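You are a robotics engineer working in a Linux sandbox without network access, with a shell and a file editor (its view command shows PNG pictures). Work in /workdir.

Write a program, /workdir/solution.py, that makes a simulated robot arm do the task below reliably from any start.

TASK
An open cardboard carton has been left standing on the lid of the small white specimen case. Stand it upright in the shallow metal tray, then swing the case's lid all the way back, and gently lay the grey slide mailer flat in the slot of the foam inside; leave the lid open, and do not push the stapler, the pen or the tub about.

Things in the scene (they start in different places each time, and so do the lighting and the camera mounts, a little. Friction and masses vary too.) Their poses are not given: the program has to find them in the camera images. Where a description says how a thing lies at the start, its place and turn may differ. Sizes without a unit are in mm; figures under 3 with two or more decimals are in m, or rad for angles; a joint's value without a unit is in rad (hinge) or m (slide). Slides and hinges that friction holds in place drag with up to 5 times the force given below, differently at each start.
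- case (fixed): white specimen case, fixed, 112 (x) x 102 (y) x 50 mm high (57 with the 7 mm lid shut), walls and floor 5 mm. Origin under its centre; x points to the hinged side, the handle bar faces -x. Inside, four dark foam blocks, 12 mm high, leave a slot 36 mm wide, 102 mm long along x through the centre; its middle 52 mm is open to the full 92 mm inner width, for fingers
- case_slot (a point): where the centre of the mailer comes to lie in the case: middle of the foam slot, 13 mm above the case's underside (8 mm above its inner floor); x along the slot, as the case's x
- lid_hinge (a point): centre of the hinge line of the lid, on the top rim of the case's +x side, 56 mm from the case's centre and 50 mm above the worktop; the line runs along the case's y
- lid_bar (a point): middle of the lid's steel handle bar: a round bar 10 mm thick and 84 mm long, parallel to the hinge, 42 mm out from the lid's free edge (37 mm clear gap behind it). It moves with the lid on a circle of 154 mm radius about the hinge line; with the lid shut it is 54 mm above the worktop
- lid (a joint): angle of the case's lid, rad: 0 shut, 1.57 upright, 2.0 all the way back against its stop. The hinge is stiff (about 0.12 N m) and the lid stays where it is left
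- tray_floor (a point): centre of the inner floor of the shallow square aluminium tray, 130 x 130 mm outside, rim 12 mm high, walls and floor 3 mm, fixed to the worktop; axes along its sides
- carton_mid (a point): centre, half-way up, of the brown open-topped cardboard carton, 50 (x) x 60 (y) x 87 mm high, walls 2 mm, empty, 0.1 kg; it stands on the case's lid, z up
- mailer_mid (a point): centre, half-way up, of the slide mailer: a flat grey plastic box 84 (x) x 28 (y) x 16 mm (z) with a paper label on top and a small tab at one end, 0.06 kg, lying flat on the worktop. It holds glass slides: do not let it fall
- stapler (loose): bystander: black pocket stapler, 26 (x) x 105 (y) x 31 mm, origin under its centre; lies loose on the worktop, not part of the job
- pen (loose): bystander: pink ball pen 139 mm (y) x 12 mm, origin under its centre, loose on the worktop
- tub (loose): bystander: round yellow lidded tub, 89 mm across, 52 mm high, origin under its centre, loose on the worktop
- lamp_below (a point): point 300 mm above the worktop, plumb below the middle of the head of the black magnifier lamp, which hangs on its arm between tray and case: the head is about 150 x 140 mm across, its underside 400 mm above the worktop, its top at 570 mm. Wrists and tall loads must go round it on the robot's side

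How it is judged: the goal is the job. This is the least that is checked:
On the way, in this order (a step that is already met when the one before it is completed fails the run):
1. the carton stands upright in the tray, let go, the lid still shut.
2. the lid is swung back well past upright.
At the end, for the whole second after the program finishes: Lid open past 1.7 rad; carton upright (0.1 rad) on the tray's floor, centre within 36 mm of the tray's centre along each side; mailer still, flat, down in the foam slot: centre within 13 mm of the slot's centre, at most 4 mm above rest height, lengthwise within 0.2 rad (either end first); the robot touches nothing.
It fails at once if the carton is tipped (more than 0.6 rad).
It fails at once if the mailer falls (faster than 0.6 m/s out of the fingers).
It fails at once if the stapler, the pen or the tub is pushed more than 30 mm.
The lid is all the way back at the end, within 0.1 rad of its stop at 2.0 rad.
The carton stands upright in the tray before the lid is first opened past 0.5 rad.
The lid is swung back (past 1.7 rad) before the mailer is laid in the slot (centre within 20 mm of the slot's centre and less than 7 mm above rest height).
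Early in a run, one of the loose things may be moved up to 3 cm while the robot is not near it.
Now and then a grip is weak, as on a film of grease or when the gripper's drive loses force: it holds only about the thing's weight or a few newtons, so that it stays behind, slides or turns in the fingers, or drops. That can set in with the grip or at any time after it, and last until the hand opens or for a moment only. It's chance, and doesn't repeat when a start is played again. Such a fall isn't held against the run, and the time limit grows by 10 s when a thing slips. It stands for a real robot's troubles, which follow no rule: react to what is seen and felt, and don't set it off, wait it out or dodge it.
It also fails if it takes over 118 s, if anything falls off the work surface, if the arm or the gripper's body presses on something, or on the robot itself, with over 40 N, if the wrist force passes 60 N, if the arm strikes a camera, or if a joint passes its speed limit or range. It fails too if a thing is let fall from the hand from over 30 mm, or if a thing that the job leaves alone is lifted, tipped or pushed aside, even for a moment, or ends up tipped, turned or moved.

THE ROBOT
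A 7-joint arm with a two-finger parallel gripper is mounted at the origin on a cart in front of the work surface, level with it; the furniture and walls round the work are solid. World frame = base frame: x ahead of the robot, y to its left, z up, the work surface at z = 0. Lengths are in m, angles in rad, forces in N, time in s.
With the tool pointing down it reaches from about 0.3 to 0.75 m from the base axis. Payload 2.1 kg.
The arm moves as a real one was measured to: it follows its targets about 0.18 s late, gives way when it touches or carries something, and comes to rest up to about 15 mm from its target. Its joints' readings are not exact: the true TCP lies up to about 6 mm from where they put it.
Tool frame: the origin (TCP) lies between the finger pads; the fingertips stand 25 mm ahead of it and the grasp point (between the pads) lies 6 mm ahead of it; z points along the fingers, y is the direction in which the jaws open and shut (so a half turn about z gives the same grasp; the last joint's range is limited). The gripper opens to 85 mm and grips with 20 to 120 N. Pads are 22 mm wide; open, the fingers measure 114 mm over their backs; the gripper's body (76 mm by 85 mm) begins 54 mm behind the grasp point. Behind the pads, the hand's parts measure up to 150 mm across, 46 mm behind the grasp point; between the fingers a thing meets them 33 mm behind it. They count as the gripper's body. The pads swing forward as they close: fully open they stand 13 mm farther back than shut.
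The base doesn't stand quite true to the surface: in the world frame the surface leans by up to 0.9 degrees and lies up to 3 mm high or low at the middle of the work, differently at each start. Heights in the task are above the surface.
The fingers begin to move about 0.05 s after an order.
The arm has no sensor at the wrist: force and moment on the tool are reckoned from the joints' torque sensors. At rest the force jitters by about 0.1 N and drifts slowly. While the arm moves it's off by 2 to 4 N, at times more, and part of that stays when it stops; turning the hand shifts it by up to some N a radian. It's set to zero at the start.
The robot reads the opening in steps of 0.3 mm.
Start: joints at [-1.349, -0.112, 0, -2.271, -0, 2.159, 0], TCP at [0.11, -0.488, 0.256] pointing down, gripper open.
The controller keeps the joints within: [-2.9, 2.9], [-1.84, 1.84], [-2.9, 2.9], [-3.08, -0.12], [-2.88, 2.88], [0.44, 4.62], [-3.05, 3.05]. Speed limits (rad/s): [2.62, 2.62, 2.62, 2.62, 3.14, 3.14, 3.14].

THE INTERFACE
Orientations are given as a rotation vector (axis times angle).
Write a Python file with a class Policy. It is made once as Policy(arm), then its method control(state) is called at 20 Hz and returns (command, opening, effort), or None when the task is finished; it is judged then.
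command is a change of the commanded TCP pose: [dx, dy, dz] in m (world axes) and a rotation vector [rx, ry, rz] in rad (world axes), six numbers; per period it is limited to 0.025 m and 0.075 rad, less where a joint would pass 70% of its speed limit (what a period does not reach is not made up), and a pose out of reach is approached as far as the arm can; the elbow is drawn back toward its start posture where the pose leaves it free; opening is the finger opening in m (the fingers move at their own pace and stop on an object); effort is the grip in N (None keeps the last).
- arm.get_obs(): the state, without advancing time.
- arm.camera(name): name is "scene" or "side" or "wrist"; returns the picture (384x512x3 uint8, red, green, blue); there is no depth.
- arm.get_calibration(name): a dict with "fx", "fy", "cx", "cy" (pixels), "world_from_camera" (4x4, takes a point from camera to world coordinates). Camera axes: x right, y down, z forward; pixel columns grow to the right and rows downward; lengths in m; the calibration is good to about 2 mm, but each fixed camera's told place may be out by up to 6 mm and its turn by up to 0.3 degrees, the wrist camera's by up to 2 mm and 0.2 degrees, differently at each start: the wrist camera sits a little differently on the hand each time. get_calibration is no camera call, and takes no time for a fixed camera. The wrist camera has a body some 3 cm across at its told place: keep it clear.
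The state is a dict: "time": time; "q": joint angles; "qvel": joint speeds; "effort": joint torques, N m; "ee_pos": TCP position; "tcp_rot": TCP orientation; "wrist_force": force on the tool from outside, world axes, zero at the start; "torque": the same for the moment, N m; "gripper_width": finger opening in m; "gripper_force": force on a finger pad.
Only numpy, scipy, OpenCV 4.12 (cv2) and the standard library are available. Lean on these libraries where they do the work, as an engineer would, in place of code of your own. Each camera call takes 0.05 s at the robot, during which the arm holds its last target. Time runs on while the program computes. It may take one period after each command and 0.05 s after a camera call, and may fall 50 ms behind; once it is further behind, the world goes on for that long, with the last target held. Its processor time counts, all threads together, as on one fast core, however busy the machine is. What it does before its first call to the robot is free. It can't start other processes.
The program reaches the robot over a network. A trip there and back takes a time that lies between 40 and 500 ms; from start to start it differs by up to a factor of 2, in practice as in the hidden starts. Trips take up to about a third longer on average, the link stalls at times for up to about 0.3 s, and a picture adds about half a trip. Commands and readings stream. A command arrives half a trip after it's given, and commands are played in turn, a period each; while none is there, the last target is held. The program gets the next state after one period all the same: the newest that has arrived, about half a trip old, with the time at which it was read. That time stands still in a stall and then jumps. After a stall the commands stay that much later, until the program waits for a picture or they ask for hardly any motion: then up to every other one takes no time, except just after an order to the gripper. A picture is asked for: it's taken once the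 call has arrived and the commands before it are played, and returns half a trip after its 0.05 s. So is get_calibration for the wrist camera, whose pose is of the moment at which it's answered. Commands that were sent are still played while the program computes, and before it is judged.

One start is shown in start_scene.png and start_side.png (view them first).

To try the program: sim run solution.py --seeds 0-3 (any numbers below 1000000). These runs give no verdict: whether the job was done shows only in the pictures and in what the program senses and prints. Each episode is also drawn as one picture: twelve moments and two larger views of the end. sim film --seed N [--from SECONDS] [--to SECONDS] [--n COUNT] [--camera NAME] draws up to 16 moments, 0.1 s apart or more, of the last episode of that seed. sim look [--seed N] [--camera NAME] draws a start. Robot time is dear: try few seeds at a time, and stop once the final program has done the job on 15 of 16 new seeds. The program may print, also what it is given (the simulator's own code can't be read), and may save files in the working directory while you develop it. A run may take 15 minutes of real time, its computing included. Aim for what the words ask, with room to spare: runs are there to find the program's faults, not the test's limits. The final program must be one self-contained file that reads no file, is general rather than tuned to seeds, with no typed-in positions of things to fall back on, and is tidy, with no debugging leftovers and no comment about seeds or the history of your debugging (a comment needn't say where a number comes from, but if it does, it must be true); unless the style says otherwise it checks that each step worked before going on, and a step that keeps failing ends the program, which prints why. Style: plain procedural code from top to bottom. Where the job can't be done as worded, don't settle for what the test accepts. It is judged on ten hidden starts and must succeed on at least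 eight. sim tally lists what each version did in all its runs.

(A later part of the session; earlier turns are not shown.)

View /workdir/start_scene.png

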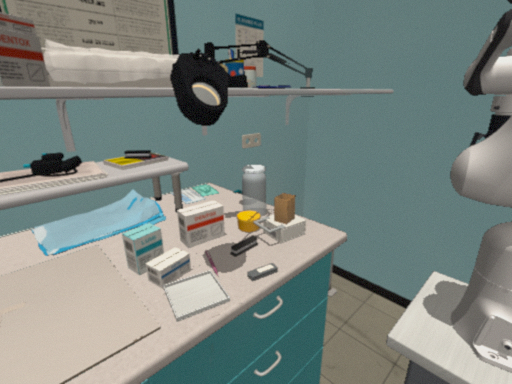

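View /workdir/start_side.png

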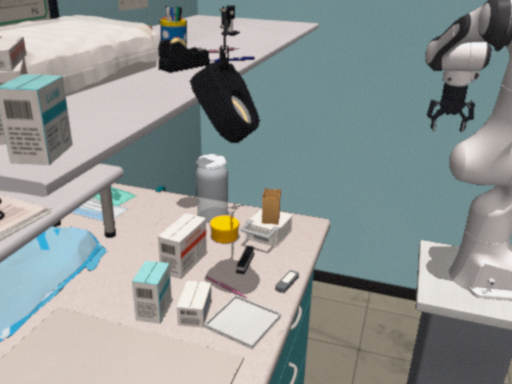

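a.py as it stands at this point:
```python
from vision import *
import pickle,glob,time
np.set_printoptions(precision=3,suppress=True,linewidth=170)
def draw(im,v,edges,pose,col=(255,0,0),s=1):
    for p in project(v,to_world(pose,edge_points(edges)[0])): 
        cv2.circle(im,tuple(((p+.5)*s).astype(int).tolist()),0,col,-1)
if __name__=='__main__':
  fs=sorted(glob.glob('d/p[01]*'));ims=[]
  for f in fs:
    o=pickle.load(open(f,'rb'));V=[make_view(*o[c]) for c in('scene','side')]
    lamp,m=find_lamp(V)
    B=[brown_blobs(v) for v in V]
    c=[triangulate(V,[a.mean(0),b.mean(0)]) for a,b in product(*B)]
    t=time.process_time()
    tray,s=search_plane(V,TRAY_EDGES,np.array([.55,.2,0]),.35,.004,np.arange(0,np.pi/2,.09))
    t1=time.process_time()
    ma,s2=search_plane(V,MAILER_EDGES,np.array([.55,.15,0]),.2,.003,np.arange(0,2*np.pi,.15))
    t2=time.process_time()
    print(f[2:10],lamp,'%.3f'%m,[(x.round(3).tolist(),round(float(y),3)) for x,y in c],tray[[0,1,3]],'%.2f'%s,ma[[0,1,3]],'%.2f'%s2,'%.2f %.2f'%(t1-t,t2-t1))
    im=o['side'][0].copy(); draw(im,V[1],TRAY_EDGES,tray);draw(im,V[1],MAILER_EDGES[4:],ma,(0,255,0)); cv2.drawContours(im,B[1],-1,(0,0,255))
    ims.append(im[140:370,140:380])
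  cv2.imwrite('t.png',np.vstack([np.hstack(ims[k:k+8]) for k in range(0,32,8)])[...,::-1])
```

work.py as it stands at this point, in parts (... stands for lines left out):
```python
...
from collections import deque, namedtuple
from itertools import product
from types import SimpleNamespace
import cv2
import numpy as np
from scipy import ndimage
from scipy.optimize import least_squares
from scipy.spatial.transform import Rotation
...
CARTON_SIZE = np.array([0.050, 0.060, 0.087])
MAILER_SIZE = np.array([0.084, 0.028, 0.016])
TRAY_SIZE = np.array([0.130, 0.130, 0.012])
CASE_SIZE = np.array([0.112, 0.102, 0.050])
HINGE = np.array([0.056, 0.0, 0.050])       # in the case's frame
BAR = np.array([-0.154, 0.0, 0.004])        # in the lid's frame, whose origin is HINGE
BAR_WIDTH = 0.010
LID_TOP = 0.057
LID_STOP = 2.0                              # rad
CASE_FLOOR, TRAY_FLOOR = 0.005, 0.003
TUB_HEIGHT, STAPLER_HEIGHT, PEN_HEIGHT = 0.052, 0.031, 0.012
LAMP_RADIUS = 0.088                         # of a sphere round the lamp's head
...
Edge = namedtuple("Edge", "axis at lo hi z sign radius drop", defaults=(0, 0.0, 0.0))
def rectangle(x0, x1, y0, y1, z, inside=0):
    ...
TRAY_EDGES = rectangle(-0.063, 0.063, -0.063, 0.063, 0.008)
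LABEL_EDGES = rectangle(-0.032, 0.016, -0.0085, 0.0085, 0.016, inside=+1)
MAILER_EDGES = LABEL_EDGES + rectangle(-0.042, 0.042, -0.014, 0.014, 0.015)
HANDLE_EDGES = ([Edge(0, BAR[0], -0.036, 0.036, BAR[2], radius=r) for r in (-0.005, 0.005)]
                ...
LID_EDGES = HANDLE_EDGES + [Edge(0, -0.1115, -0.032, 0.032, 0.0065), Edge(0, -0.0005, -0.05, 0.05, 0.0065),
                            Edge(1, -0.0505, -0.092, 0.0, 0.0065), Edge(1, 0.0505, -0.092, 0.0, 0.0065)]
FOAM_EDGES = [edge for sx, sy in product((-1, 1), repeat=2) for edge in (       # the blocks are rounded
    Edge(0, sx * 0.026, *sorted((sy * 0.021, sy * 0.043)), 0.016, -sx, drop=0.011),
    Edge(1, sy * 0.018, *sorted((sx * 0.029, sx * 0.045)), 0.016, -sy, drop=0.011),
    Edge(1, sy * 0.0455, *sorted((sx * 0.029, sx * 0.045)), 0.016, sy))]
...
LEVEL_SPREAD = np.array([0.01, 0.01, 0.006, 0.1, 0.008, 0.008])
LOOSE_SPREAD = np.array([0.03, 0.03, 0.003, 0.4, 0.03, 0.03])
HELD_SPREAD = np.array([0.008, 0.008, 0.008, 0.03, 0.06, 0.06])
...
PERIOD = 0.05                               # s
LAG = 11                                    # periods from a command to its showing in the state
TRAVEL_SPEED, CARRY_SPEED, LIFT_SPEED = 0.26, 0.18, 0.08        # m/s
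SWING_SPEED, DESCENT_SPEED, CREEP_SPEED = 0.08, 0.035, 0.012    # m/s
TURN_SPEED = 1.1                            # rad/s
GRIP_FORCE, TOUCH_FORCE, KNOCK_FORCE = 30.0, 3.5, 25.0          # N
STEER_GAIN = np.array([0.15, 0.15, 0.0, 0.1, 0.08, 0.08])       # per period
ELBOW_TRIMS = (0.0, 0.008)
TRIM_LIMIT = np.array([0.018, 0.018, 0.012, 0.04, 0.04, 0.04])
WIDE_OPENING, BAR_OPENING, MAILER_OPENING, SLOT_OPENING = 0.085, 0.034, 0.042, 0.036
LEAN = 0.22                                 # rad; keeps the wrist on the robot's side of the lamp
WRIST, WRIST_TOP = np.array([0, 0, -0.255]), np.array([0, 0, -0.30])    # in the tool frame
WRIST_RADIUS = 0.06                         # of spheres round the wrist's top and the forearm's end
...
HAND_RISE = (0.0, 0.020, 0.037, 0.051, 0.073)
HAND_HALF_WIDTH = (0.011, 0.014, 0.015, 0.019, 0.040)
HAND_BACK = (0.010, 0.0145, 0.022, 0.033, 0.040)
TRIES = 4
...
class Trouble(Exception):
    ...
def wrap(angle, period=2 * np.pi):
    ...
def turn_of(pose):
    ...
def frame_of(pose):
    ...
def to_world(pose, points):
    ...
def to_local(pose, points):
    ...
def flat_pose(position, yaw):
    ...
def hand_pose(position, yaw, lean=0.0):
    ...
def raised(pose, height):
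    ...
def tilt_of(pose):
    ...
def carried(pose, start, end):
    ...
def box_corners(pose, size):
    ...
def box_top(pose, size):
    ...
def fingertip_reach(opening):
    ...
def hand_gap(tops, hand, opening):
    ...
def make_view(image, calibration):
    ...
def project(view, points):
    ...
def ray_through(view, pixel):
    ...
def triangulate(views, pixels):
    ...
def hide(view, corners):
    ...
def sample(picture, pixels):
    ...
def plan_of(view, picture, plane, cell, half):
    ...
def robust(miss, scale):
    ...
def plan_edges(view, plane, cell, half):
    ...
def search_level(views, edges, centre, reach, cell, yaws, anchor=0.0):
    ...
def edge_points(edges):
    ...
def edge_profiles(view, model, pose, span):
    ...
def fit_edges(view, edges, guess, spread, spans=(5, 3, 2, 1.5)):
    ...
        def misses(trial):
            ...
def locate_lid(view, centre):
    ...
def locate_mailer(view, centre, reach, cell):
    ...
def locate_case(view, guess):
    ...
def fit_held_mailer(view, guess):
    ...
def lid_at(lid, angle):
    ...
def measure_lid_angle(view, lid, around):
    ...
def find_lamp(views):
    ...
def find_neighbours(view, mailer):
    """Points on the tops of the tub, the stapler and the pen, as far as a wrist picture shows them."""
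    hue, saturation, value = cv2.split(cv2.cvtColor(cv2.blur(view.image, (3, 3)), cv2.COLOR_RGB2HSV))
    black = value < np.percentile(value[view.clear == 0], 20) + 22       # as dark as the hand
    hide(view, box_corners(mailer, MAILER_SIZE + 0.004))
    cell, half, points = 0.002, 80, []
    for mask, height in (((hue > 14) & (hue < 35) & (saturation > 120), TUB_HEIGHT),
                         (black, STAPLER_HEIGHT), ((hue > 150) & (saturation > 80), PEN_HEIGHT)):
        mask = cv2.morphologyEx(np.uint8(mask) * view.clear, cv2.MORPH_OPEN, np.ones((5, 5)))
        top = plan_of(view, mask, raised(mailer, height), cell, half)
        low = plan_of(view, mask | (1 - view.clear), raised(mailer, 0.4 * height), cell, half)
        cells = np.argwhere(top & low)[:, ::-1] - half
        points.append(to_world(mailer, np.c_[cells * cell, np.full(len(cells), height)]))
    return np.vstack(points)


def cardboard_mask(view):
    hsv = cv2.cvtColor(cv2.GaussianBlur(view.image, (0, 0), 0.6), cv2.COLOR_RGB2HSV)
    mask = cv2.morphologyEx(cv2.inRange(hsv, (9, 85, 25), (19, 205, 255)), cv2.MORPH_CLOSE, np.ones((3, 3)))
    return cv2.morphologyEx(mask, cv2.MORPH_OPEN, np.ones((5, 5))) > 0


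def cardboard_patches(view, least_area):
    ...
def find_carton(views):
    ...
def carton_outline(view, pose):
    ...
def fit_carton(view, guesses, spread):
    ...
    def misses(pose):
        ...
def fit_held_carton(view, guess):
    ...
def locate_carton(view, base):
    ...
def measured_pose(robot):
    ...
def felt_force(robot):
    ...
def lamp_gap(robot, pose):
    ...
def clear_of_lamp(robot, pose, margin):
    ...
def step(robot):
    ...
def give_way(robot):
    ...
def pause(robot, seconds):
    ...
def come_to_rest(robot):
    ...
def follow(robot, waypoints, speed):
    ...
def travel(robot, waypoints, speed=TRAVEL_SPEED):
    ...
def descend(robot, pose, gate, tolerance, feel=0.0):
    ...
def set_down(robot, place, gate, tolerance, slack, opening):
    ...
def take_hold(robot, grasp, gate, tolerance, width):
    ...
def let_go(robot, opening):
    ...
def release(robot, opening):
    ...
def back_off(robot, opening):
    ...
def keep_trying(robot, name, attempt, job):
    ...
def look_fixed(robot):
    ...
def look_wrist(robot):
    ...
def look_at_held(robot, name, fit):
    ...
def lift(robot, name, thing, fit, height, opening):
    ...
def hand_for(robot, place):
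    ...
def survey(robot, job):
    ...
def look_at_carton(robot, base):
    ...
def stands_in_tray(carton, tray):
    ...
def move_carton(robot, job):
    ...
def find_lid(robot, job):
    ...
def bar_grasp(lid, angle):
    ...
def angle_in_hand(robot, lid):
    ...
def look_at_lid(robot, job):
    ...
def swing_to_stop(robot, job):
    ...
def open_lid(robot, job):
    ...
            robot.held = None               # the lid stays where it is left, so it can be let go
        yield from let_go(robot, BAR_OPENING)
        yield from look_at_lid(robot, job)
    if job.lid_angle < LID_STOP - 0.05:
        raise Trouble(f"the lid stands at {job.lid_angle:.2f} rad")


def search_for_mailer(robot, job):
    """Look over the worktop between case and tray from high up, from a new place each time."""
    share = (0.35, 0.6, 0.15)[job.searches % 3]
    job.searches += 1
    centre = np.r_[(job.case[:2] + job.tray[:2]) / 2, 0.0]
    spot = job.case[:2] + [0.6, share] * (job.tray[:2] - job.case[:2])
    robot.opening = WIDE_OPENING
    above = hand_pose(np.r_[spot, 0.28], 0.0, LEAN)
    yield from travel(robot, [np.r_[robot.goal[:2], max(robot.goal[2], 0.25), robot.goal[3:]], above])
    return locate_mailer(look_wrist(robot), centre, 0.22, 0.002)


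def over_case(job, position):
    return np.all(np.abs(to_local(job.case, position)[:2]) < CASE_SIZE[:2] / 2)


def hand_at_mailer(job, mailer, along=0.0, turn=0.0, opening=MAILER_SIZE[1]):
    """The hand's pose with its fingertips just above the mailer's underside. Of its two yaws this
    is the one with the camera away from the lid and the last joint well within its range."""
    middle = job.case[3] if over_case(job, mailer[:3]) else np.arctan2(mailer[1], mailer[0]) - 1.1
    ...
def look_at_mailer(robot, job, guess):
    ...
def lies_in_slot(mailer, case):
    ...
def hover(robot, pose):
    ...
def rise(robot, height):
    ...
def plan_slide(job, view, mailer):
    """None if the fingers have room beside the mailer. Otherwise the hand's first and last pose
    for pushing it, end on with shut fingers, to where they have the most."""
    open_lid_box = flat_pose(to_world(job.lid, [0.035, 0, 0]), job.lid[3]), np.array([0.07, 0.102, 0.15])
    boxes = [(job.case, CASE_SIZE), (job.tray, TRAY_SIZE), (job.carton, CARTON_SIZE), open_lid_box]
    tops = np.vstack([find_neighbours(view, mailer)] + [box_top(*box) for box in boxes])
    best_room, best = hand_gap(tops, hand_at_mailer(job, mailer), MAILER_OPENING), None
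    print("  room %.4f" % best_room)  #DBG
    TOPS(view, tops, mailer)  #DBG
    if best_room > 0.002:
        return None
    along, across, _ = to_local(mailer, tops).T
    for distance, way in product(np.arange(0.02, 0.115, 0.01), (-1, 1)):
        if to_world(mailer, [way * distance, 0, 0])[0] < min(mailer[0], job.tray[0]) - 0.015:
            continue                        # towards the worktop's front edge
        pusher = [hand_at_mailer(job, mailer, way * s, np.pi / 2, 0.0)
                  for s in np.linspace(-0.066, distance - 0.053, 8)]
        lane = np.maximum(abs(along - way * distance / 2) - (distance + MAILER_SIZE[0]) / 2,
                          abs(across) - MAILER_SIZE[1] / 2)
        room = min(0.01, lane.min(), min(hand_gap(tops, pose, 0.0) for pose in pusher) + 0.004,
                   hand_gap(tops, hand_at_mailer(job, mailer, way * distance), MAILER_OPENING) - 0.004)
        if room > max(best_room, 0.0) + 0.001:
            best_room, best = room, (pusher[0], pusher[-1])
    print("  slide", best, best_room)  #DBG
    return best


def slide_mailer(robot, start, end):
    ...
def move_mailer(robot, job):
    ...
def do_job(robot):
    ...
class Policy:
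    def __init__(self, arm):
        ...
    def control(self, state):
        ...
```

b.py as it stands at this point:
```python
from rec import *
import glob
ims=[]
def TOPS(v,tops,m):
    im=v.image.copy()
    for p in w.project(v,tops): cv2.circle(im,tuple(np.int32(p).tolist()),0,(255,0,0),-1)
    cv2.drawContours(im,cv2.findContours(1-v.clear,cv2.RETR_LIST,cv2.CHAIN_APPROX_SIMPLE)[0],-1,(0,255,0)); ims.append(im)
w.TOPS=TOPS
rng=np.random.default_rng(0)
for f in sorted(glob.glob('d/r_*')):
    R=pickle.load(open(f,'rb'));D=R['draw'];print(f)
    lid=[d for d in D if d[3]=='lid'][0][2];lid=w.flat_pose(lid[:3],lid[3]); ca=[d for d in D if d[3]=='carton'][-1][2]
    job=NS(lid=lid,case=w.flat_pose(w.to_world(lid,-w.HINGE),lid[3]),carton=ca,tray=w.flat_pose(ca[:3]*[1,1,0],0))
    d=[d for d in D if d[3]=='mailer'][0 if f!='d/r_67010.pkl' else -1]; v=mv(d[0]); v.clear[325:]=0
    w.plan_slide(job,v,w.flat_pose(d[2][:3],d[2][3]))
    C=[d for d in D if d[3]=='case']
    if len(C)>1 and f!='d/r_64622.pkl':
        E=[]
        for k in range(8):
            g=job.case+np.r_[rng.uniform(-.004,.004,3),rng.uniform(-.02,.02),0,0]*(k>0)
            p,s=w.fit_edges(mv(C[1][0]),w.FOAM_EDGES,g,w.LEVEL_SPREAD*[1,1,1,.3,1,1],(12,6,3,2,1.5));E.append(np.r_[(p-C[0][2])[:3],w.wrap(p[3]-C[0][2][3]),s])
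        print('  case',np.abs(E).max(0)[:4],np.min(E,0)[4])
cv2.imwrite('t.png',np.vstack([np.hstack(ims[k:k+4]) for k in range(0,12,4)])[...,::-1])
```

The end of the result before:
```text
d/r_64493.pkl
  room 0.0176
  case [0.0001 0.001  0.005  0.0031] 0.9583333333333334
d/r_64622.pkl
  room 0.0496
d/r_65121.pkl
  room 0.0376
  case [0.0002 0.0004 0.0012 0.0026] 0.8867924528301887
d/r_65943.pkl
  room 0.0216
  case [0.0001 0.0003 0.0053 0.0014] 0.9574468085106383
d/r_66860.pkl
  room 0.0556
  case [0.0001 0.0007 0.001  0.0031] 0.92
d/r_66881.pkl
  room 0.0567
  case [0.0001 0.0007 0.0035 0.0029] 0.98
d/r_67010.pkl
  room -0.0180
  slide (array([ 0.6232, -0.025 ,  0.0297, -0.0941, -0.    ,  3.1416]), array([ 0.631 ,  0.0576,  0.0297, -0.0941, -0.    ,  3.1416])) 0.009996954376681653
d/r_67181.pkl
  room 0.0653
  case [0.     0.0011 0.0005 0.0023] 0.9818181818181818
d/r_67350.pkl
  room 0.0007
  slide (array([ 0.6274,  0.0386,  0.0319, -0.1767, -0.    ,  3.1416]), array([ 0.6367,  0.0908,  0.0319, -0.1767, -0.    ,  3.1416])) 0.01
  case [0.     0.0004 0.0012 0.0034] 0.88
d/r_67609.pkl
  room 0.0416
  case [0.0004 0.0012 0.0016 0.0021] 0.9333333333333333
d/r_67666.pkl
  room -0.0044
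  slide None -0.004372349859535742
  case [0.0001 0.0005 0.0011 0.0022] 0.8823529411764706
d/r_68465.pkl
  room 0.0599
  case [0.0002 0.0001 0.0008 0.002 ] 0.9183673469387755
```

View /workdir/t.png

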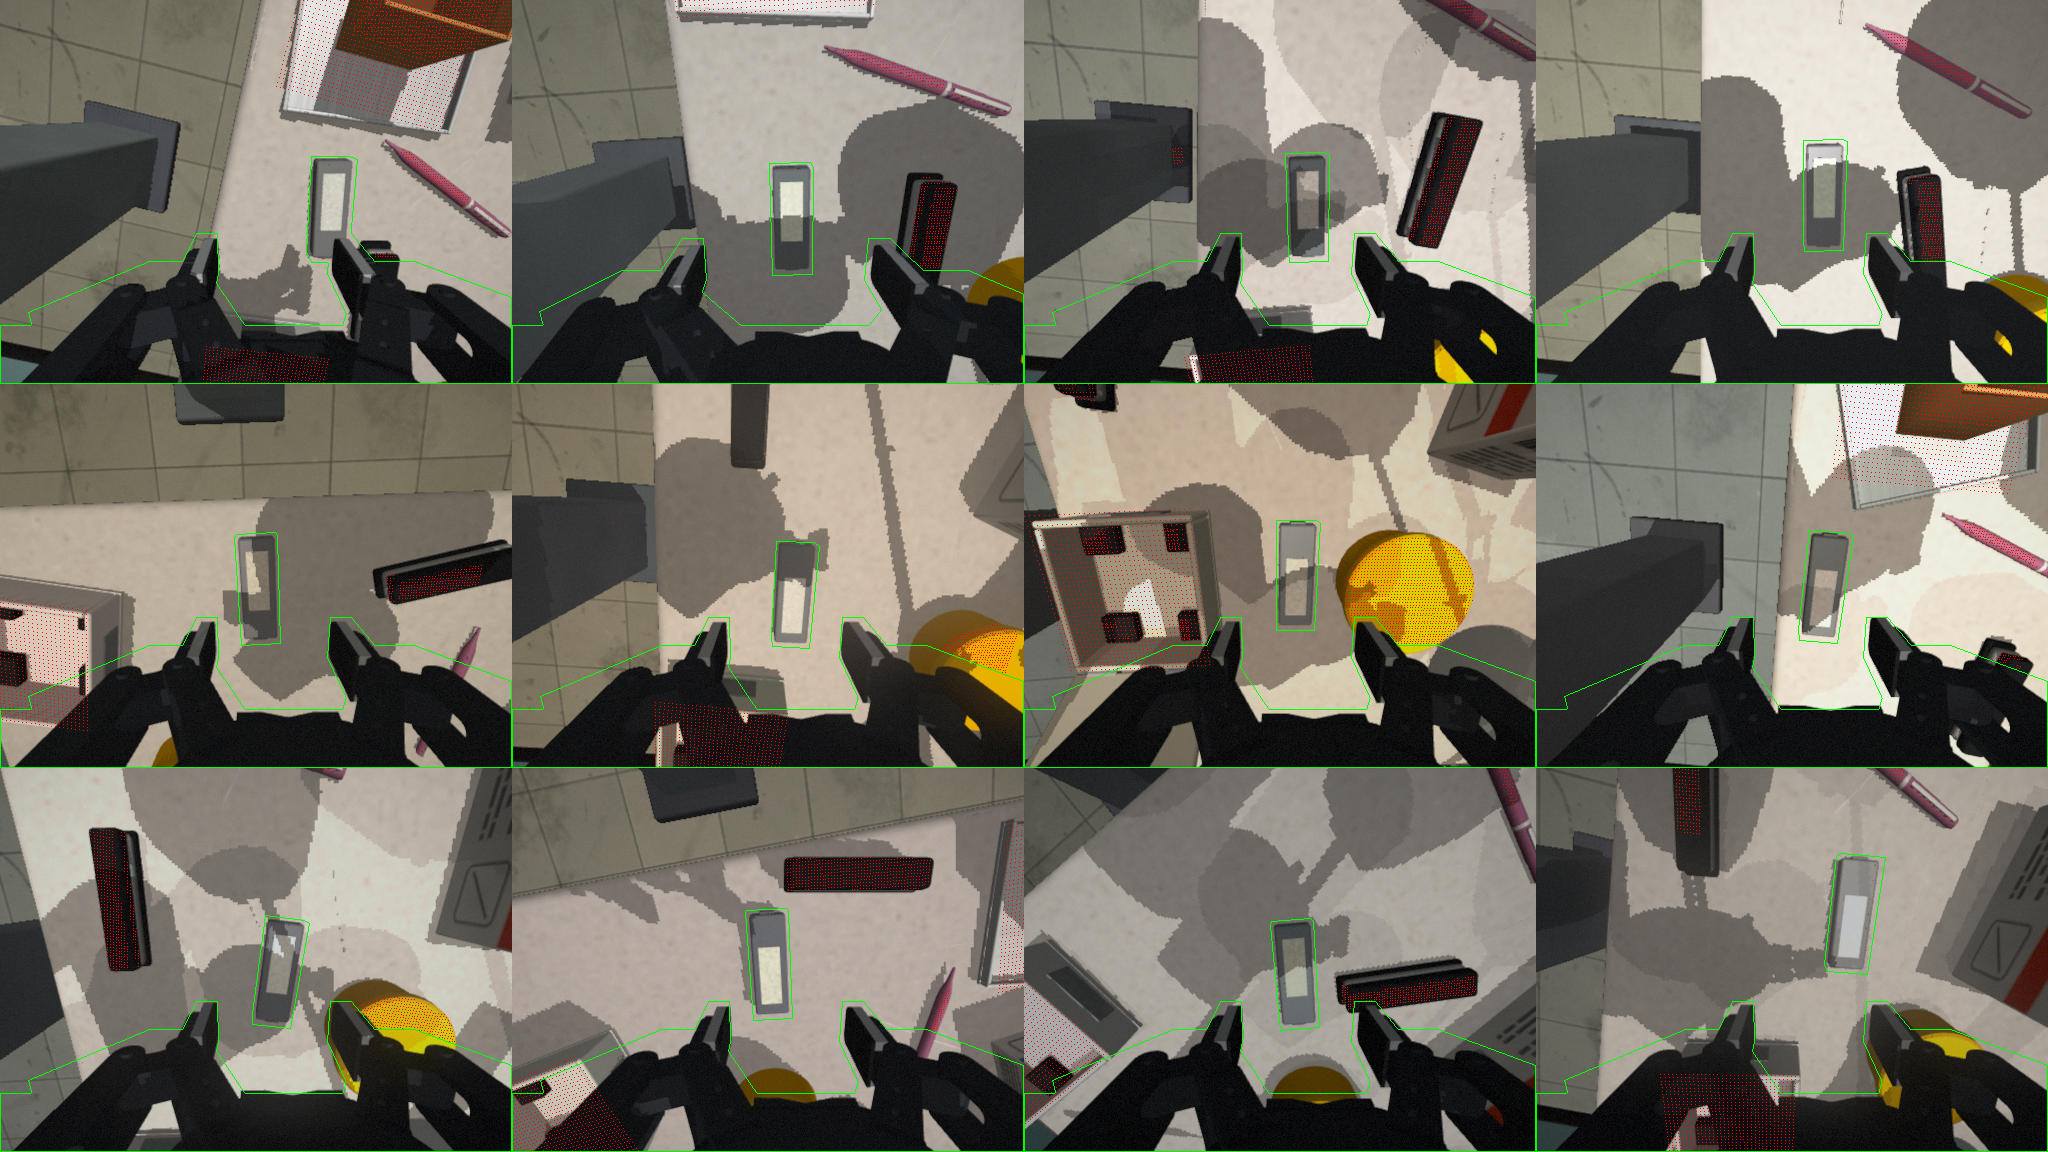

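```bash
cd /workdir; python3 - <<'E'
s=open('work.py').read()
def rep(a,b):
    global s
    assert s.count(a)==1,(s.count(a),a)
    s=s.replace(a,b)
def between(a,b,new):
    global s
    i=s.index(a); j=s.index(b,i); s=s[:i]+new+s[j:]
between("    black = value <","    cell, half, points",'''    black = value < 0.32 * np.percentile(value, 95)
    yellow, pink = (hue > 14) & (hue < 35) & (saturation > 120), (hue > 150) & (saturation > 80)
    hide(view, box_corners(mailer, MAILER_SIZE + 0.004))
''')
between("    for mask, height in (((hue","        mask = cv2.morph",'''    for mask, height in ((yellow, TUB_HEIGHT), (black, STAPLER_HEIGHT), (black | pink, PEN_HEIGHT)):
''')
between("def search_for_mailer(","def over_case(",'''def search_for_mailer(robot, job):
    """Look over the worktop between case and tray from high up, from a new place each time."""
    share = (0.35, 0.6, 0.15)[job.searches % 3]
    job.searches += 1
    spot = job.case[:2] + [0.6, share] * (job.tray[:2] - job.case[:2])
    robot.opening = WIDE_OPENING
    above = hand_pose(np.r_[spot, 0.28], 0.0, LEAN)
    yield from travel(robot, [np.r_[robot.goal[:2], max(robot.goal[2], 0.25), robot.goal[3:]], above])
    view = look_wrist(robot)
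    mailer = locate_mailer(view, np.r_[(job.case[:2] + job.tray[:2]) / 2, 0.0], 0.22, 0.002)
    job.neighbours = find_neighbours(view, mailer)
    return mailer


''')
rep('''    along, across, _ = to_local(mailer, tops).T
''','''    tops = np.vstack([tops, job.neighbours])        # the view from high up shows what the hand hides
    along, across, _ = to_local(mailer, tops).T
''')
open('work.py','w').write(s)
E
sed -i 's/job=NS(lid=lid,/job=NS(neighbours=np.zeros((0,3)),lid=lid,/; s/if len(C)>1 and/if 0 and/' b.py
sed -i 's/^        if room > max(best_room/        if DEBUG: print(distance, way, lane.min(), [round(hand_gap(tops, p, 0.0),3) for p in pusher], room)  #DBG\n&/; s/^TRIES = 4/&\nDEBUG = 0  #DBG/' work.py
sed -i 's/^    w.plan_slide/    w.DEBUG="67666" in f; w.plan_slide/' b.py; python3 b.py | cut -c1-230 | sed 's/np.float64//g'
```

View /workdir/t.png

```text
d/r_64493.pkl
  room 0.0176
d/r_64622.pkl
  room 0.0436
d/r_65121.pkl
  room 0.0376
d/r_65943.pkl
  room 0.0216
d/r_66860.pkl
  room 0.0536
d/r_66881.pkl
  room 0.0567
d/r_67010.pkl
  room -0.0180
  slide (array([ 0.6232, -0.025 ,  0.0297, -0.0941, -0.    ,  3.1416]), array([ 0.631 ,  0.0576,  0.0297, -0.0941, -0.    ,  3.1416])) 0.009996954376681653
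d/r_67181.pkl
  room 0.0436
d/r_67350.pkl
  room 0.0007
  slide (array([ 0.6274,  0.0386,  0.0319, -0.1767, -0.    ,  3.1416]), array([ 0.6367,  0.0908,  0.0319, -0.1767, -0.    ,  3.1416])) 0.01
d/r_67609.pkl
  room 0.0416
d/r_67666.pkl
  room -0.0044
0.02 -1 0.019999999999999983 [(-0.008), (-0.008), (-0.008), (-0.003), (0.001), (0.006), (0.011), (0.016)] -0.0044285714285714085
0.02 1 0.018000000000000058 [(0.05), (0.045), (0.041), (0.038), (0.033), (0.028), (0.024), (0.02)] -0.008372349859535728
0.03 -1 0.019999999999999983 [(-0.008), (-0.008), (-0.005), (0.001), (0.007), (0.013), (0.019), (0.02)] -0.0044285714285714015
0.03 1 0.008000000000000056 [(0.05), (0.044), (0.038), (0.034), (0.027), (0.021), (0.02), (0.02)] -0.006382979981271457
0.039999999999999994 -1 0.019999999999999983 [(-0.008), (-0.008), (-0.002), (0.005), (0.013), (0.02), (0.02), (0.02)] -0.004428571428571396
0.039999999999999994 1 -0.0019999999999999393 [(0.05), (0.042), (0.037), (0.029), (0.022), (0.02), (0.02), (0.02)] -0.0023829799812714776
0.049999999999999996 -1 0.019999999999999983 [(-0.008), (-0.008), (0.001), (0.01), (0.019), (0.02), (0.02), (0.02)] -0.004428571428571433
0.049999999999999996 1 -0.003999999999999972 [(0.05), (0.041), (0.034), (0.025), (0.02), (0.02), (0.02), (0.02)] -0.003999999999999972
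0.06 -1 0.019999999999999983 [(-0.008), (-0.007), (0.003), (0.014), (0.02), (0.02), (0.02), (0.02)] -0.004428571428571381
0.06 1 -0.003999999999999972 [(0.05), (0.04), (0.031), (0.021), (0.02), (0.02), (0.02), (0.02)] -0.003999999999999972
0.06999999999999999 -1 0.019999999999999983 [(-0.008), (-0.006), (0.006), (0.018), (0.02), (0.02), (0.02), (0.02)] -0.004428571428571381
0.06999999999999999 1 -0.003999999999999972 [(0.05), (0.038), (0.028), (0.02), (0.02), (0.02), (0.02), (0.02)] -0.012003045623318278
0.07999999999999999 -1 0.019999999999999983 [(-0.008), (-0.004), (0.009), (0.02), (0.02), (0.02), (0.02), (0.02)] -0.004428571428571381
0.07999999999999999 1 -0.003999999999999972 [(0.05), (0.038), (0.025), (0.02), (0.02), (0.02), (0.02), (0.02)] -0.022003045623318347
0.09 -1 0.019999999999999983 [(-0.008), (-0.003), (0.012), (0.02), (0.02), (0.02), (0.02), (0.023)] -0.004428571428571381
0.09 1 -0.003999999999999972 [(0.05), (0.037), (0.023), (0.02), (0.02), (0.02), (0.02), (0.012)] -0.012003045623318418
0.09999999999999999 -1 0.019999999999999983 [(-0.008), (-0.001), (0.015), (0.02), (0.02), (0.02), (0.02), (0.033)] -0.004428571428571381
0.09999999999999999 1 -0.003999999999999972 [(0.05), (0.036), (0.02), (0.02), (0.02), (0.02), (0.018), (0.002)] -0.003999999999999972
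0.10999999999999999 -1 0.019999999999999983 [(-0.008), (0.0), (0.018), (0.02), (0.02), (0.02), (0.025), (0.041)] -0.004428571428571381
0.10999999999999999 1 -0.003999999999999972 [(0.05), (0.034), (0.02), (0.02), (0.02), (0.02), (0.009), (-0.008)] -0.004428571428571337
  slide None -0.004372349859535742
d/r_68465.pkl
  room 0.0599
```

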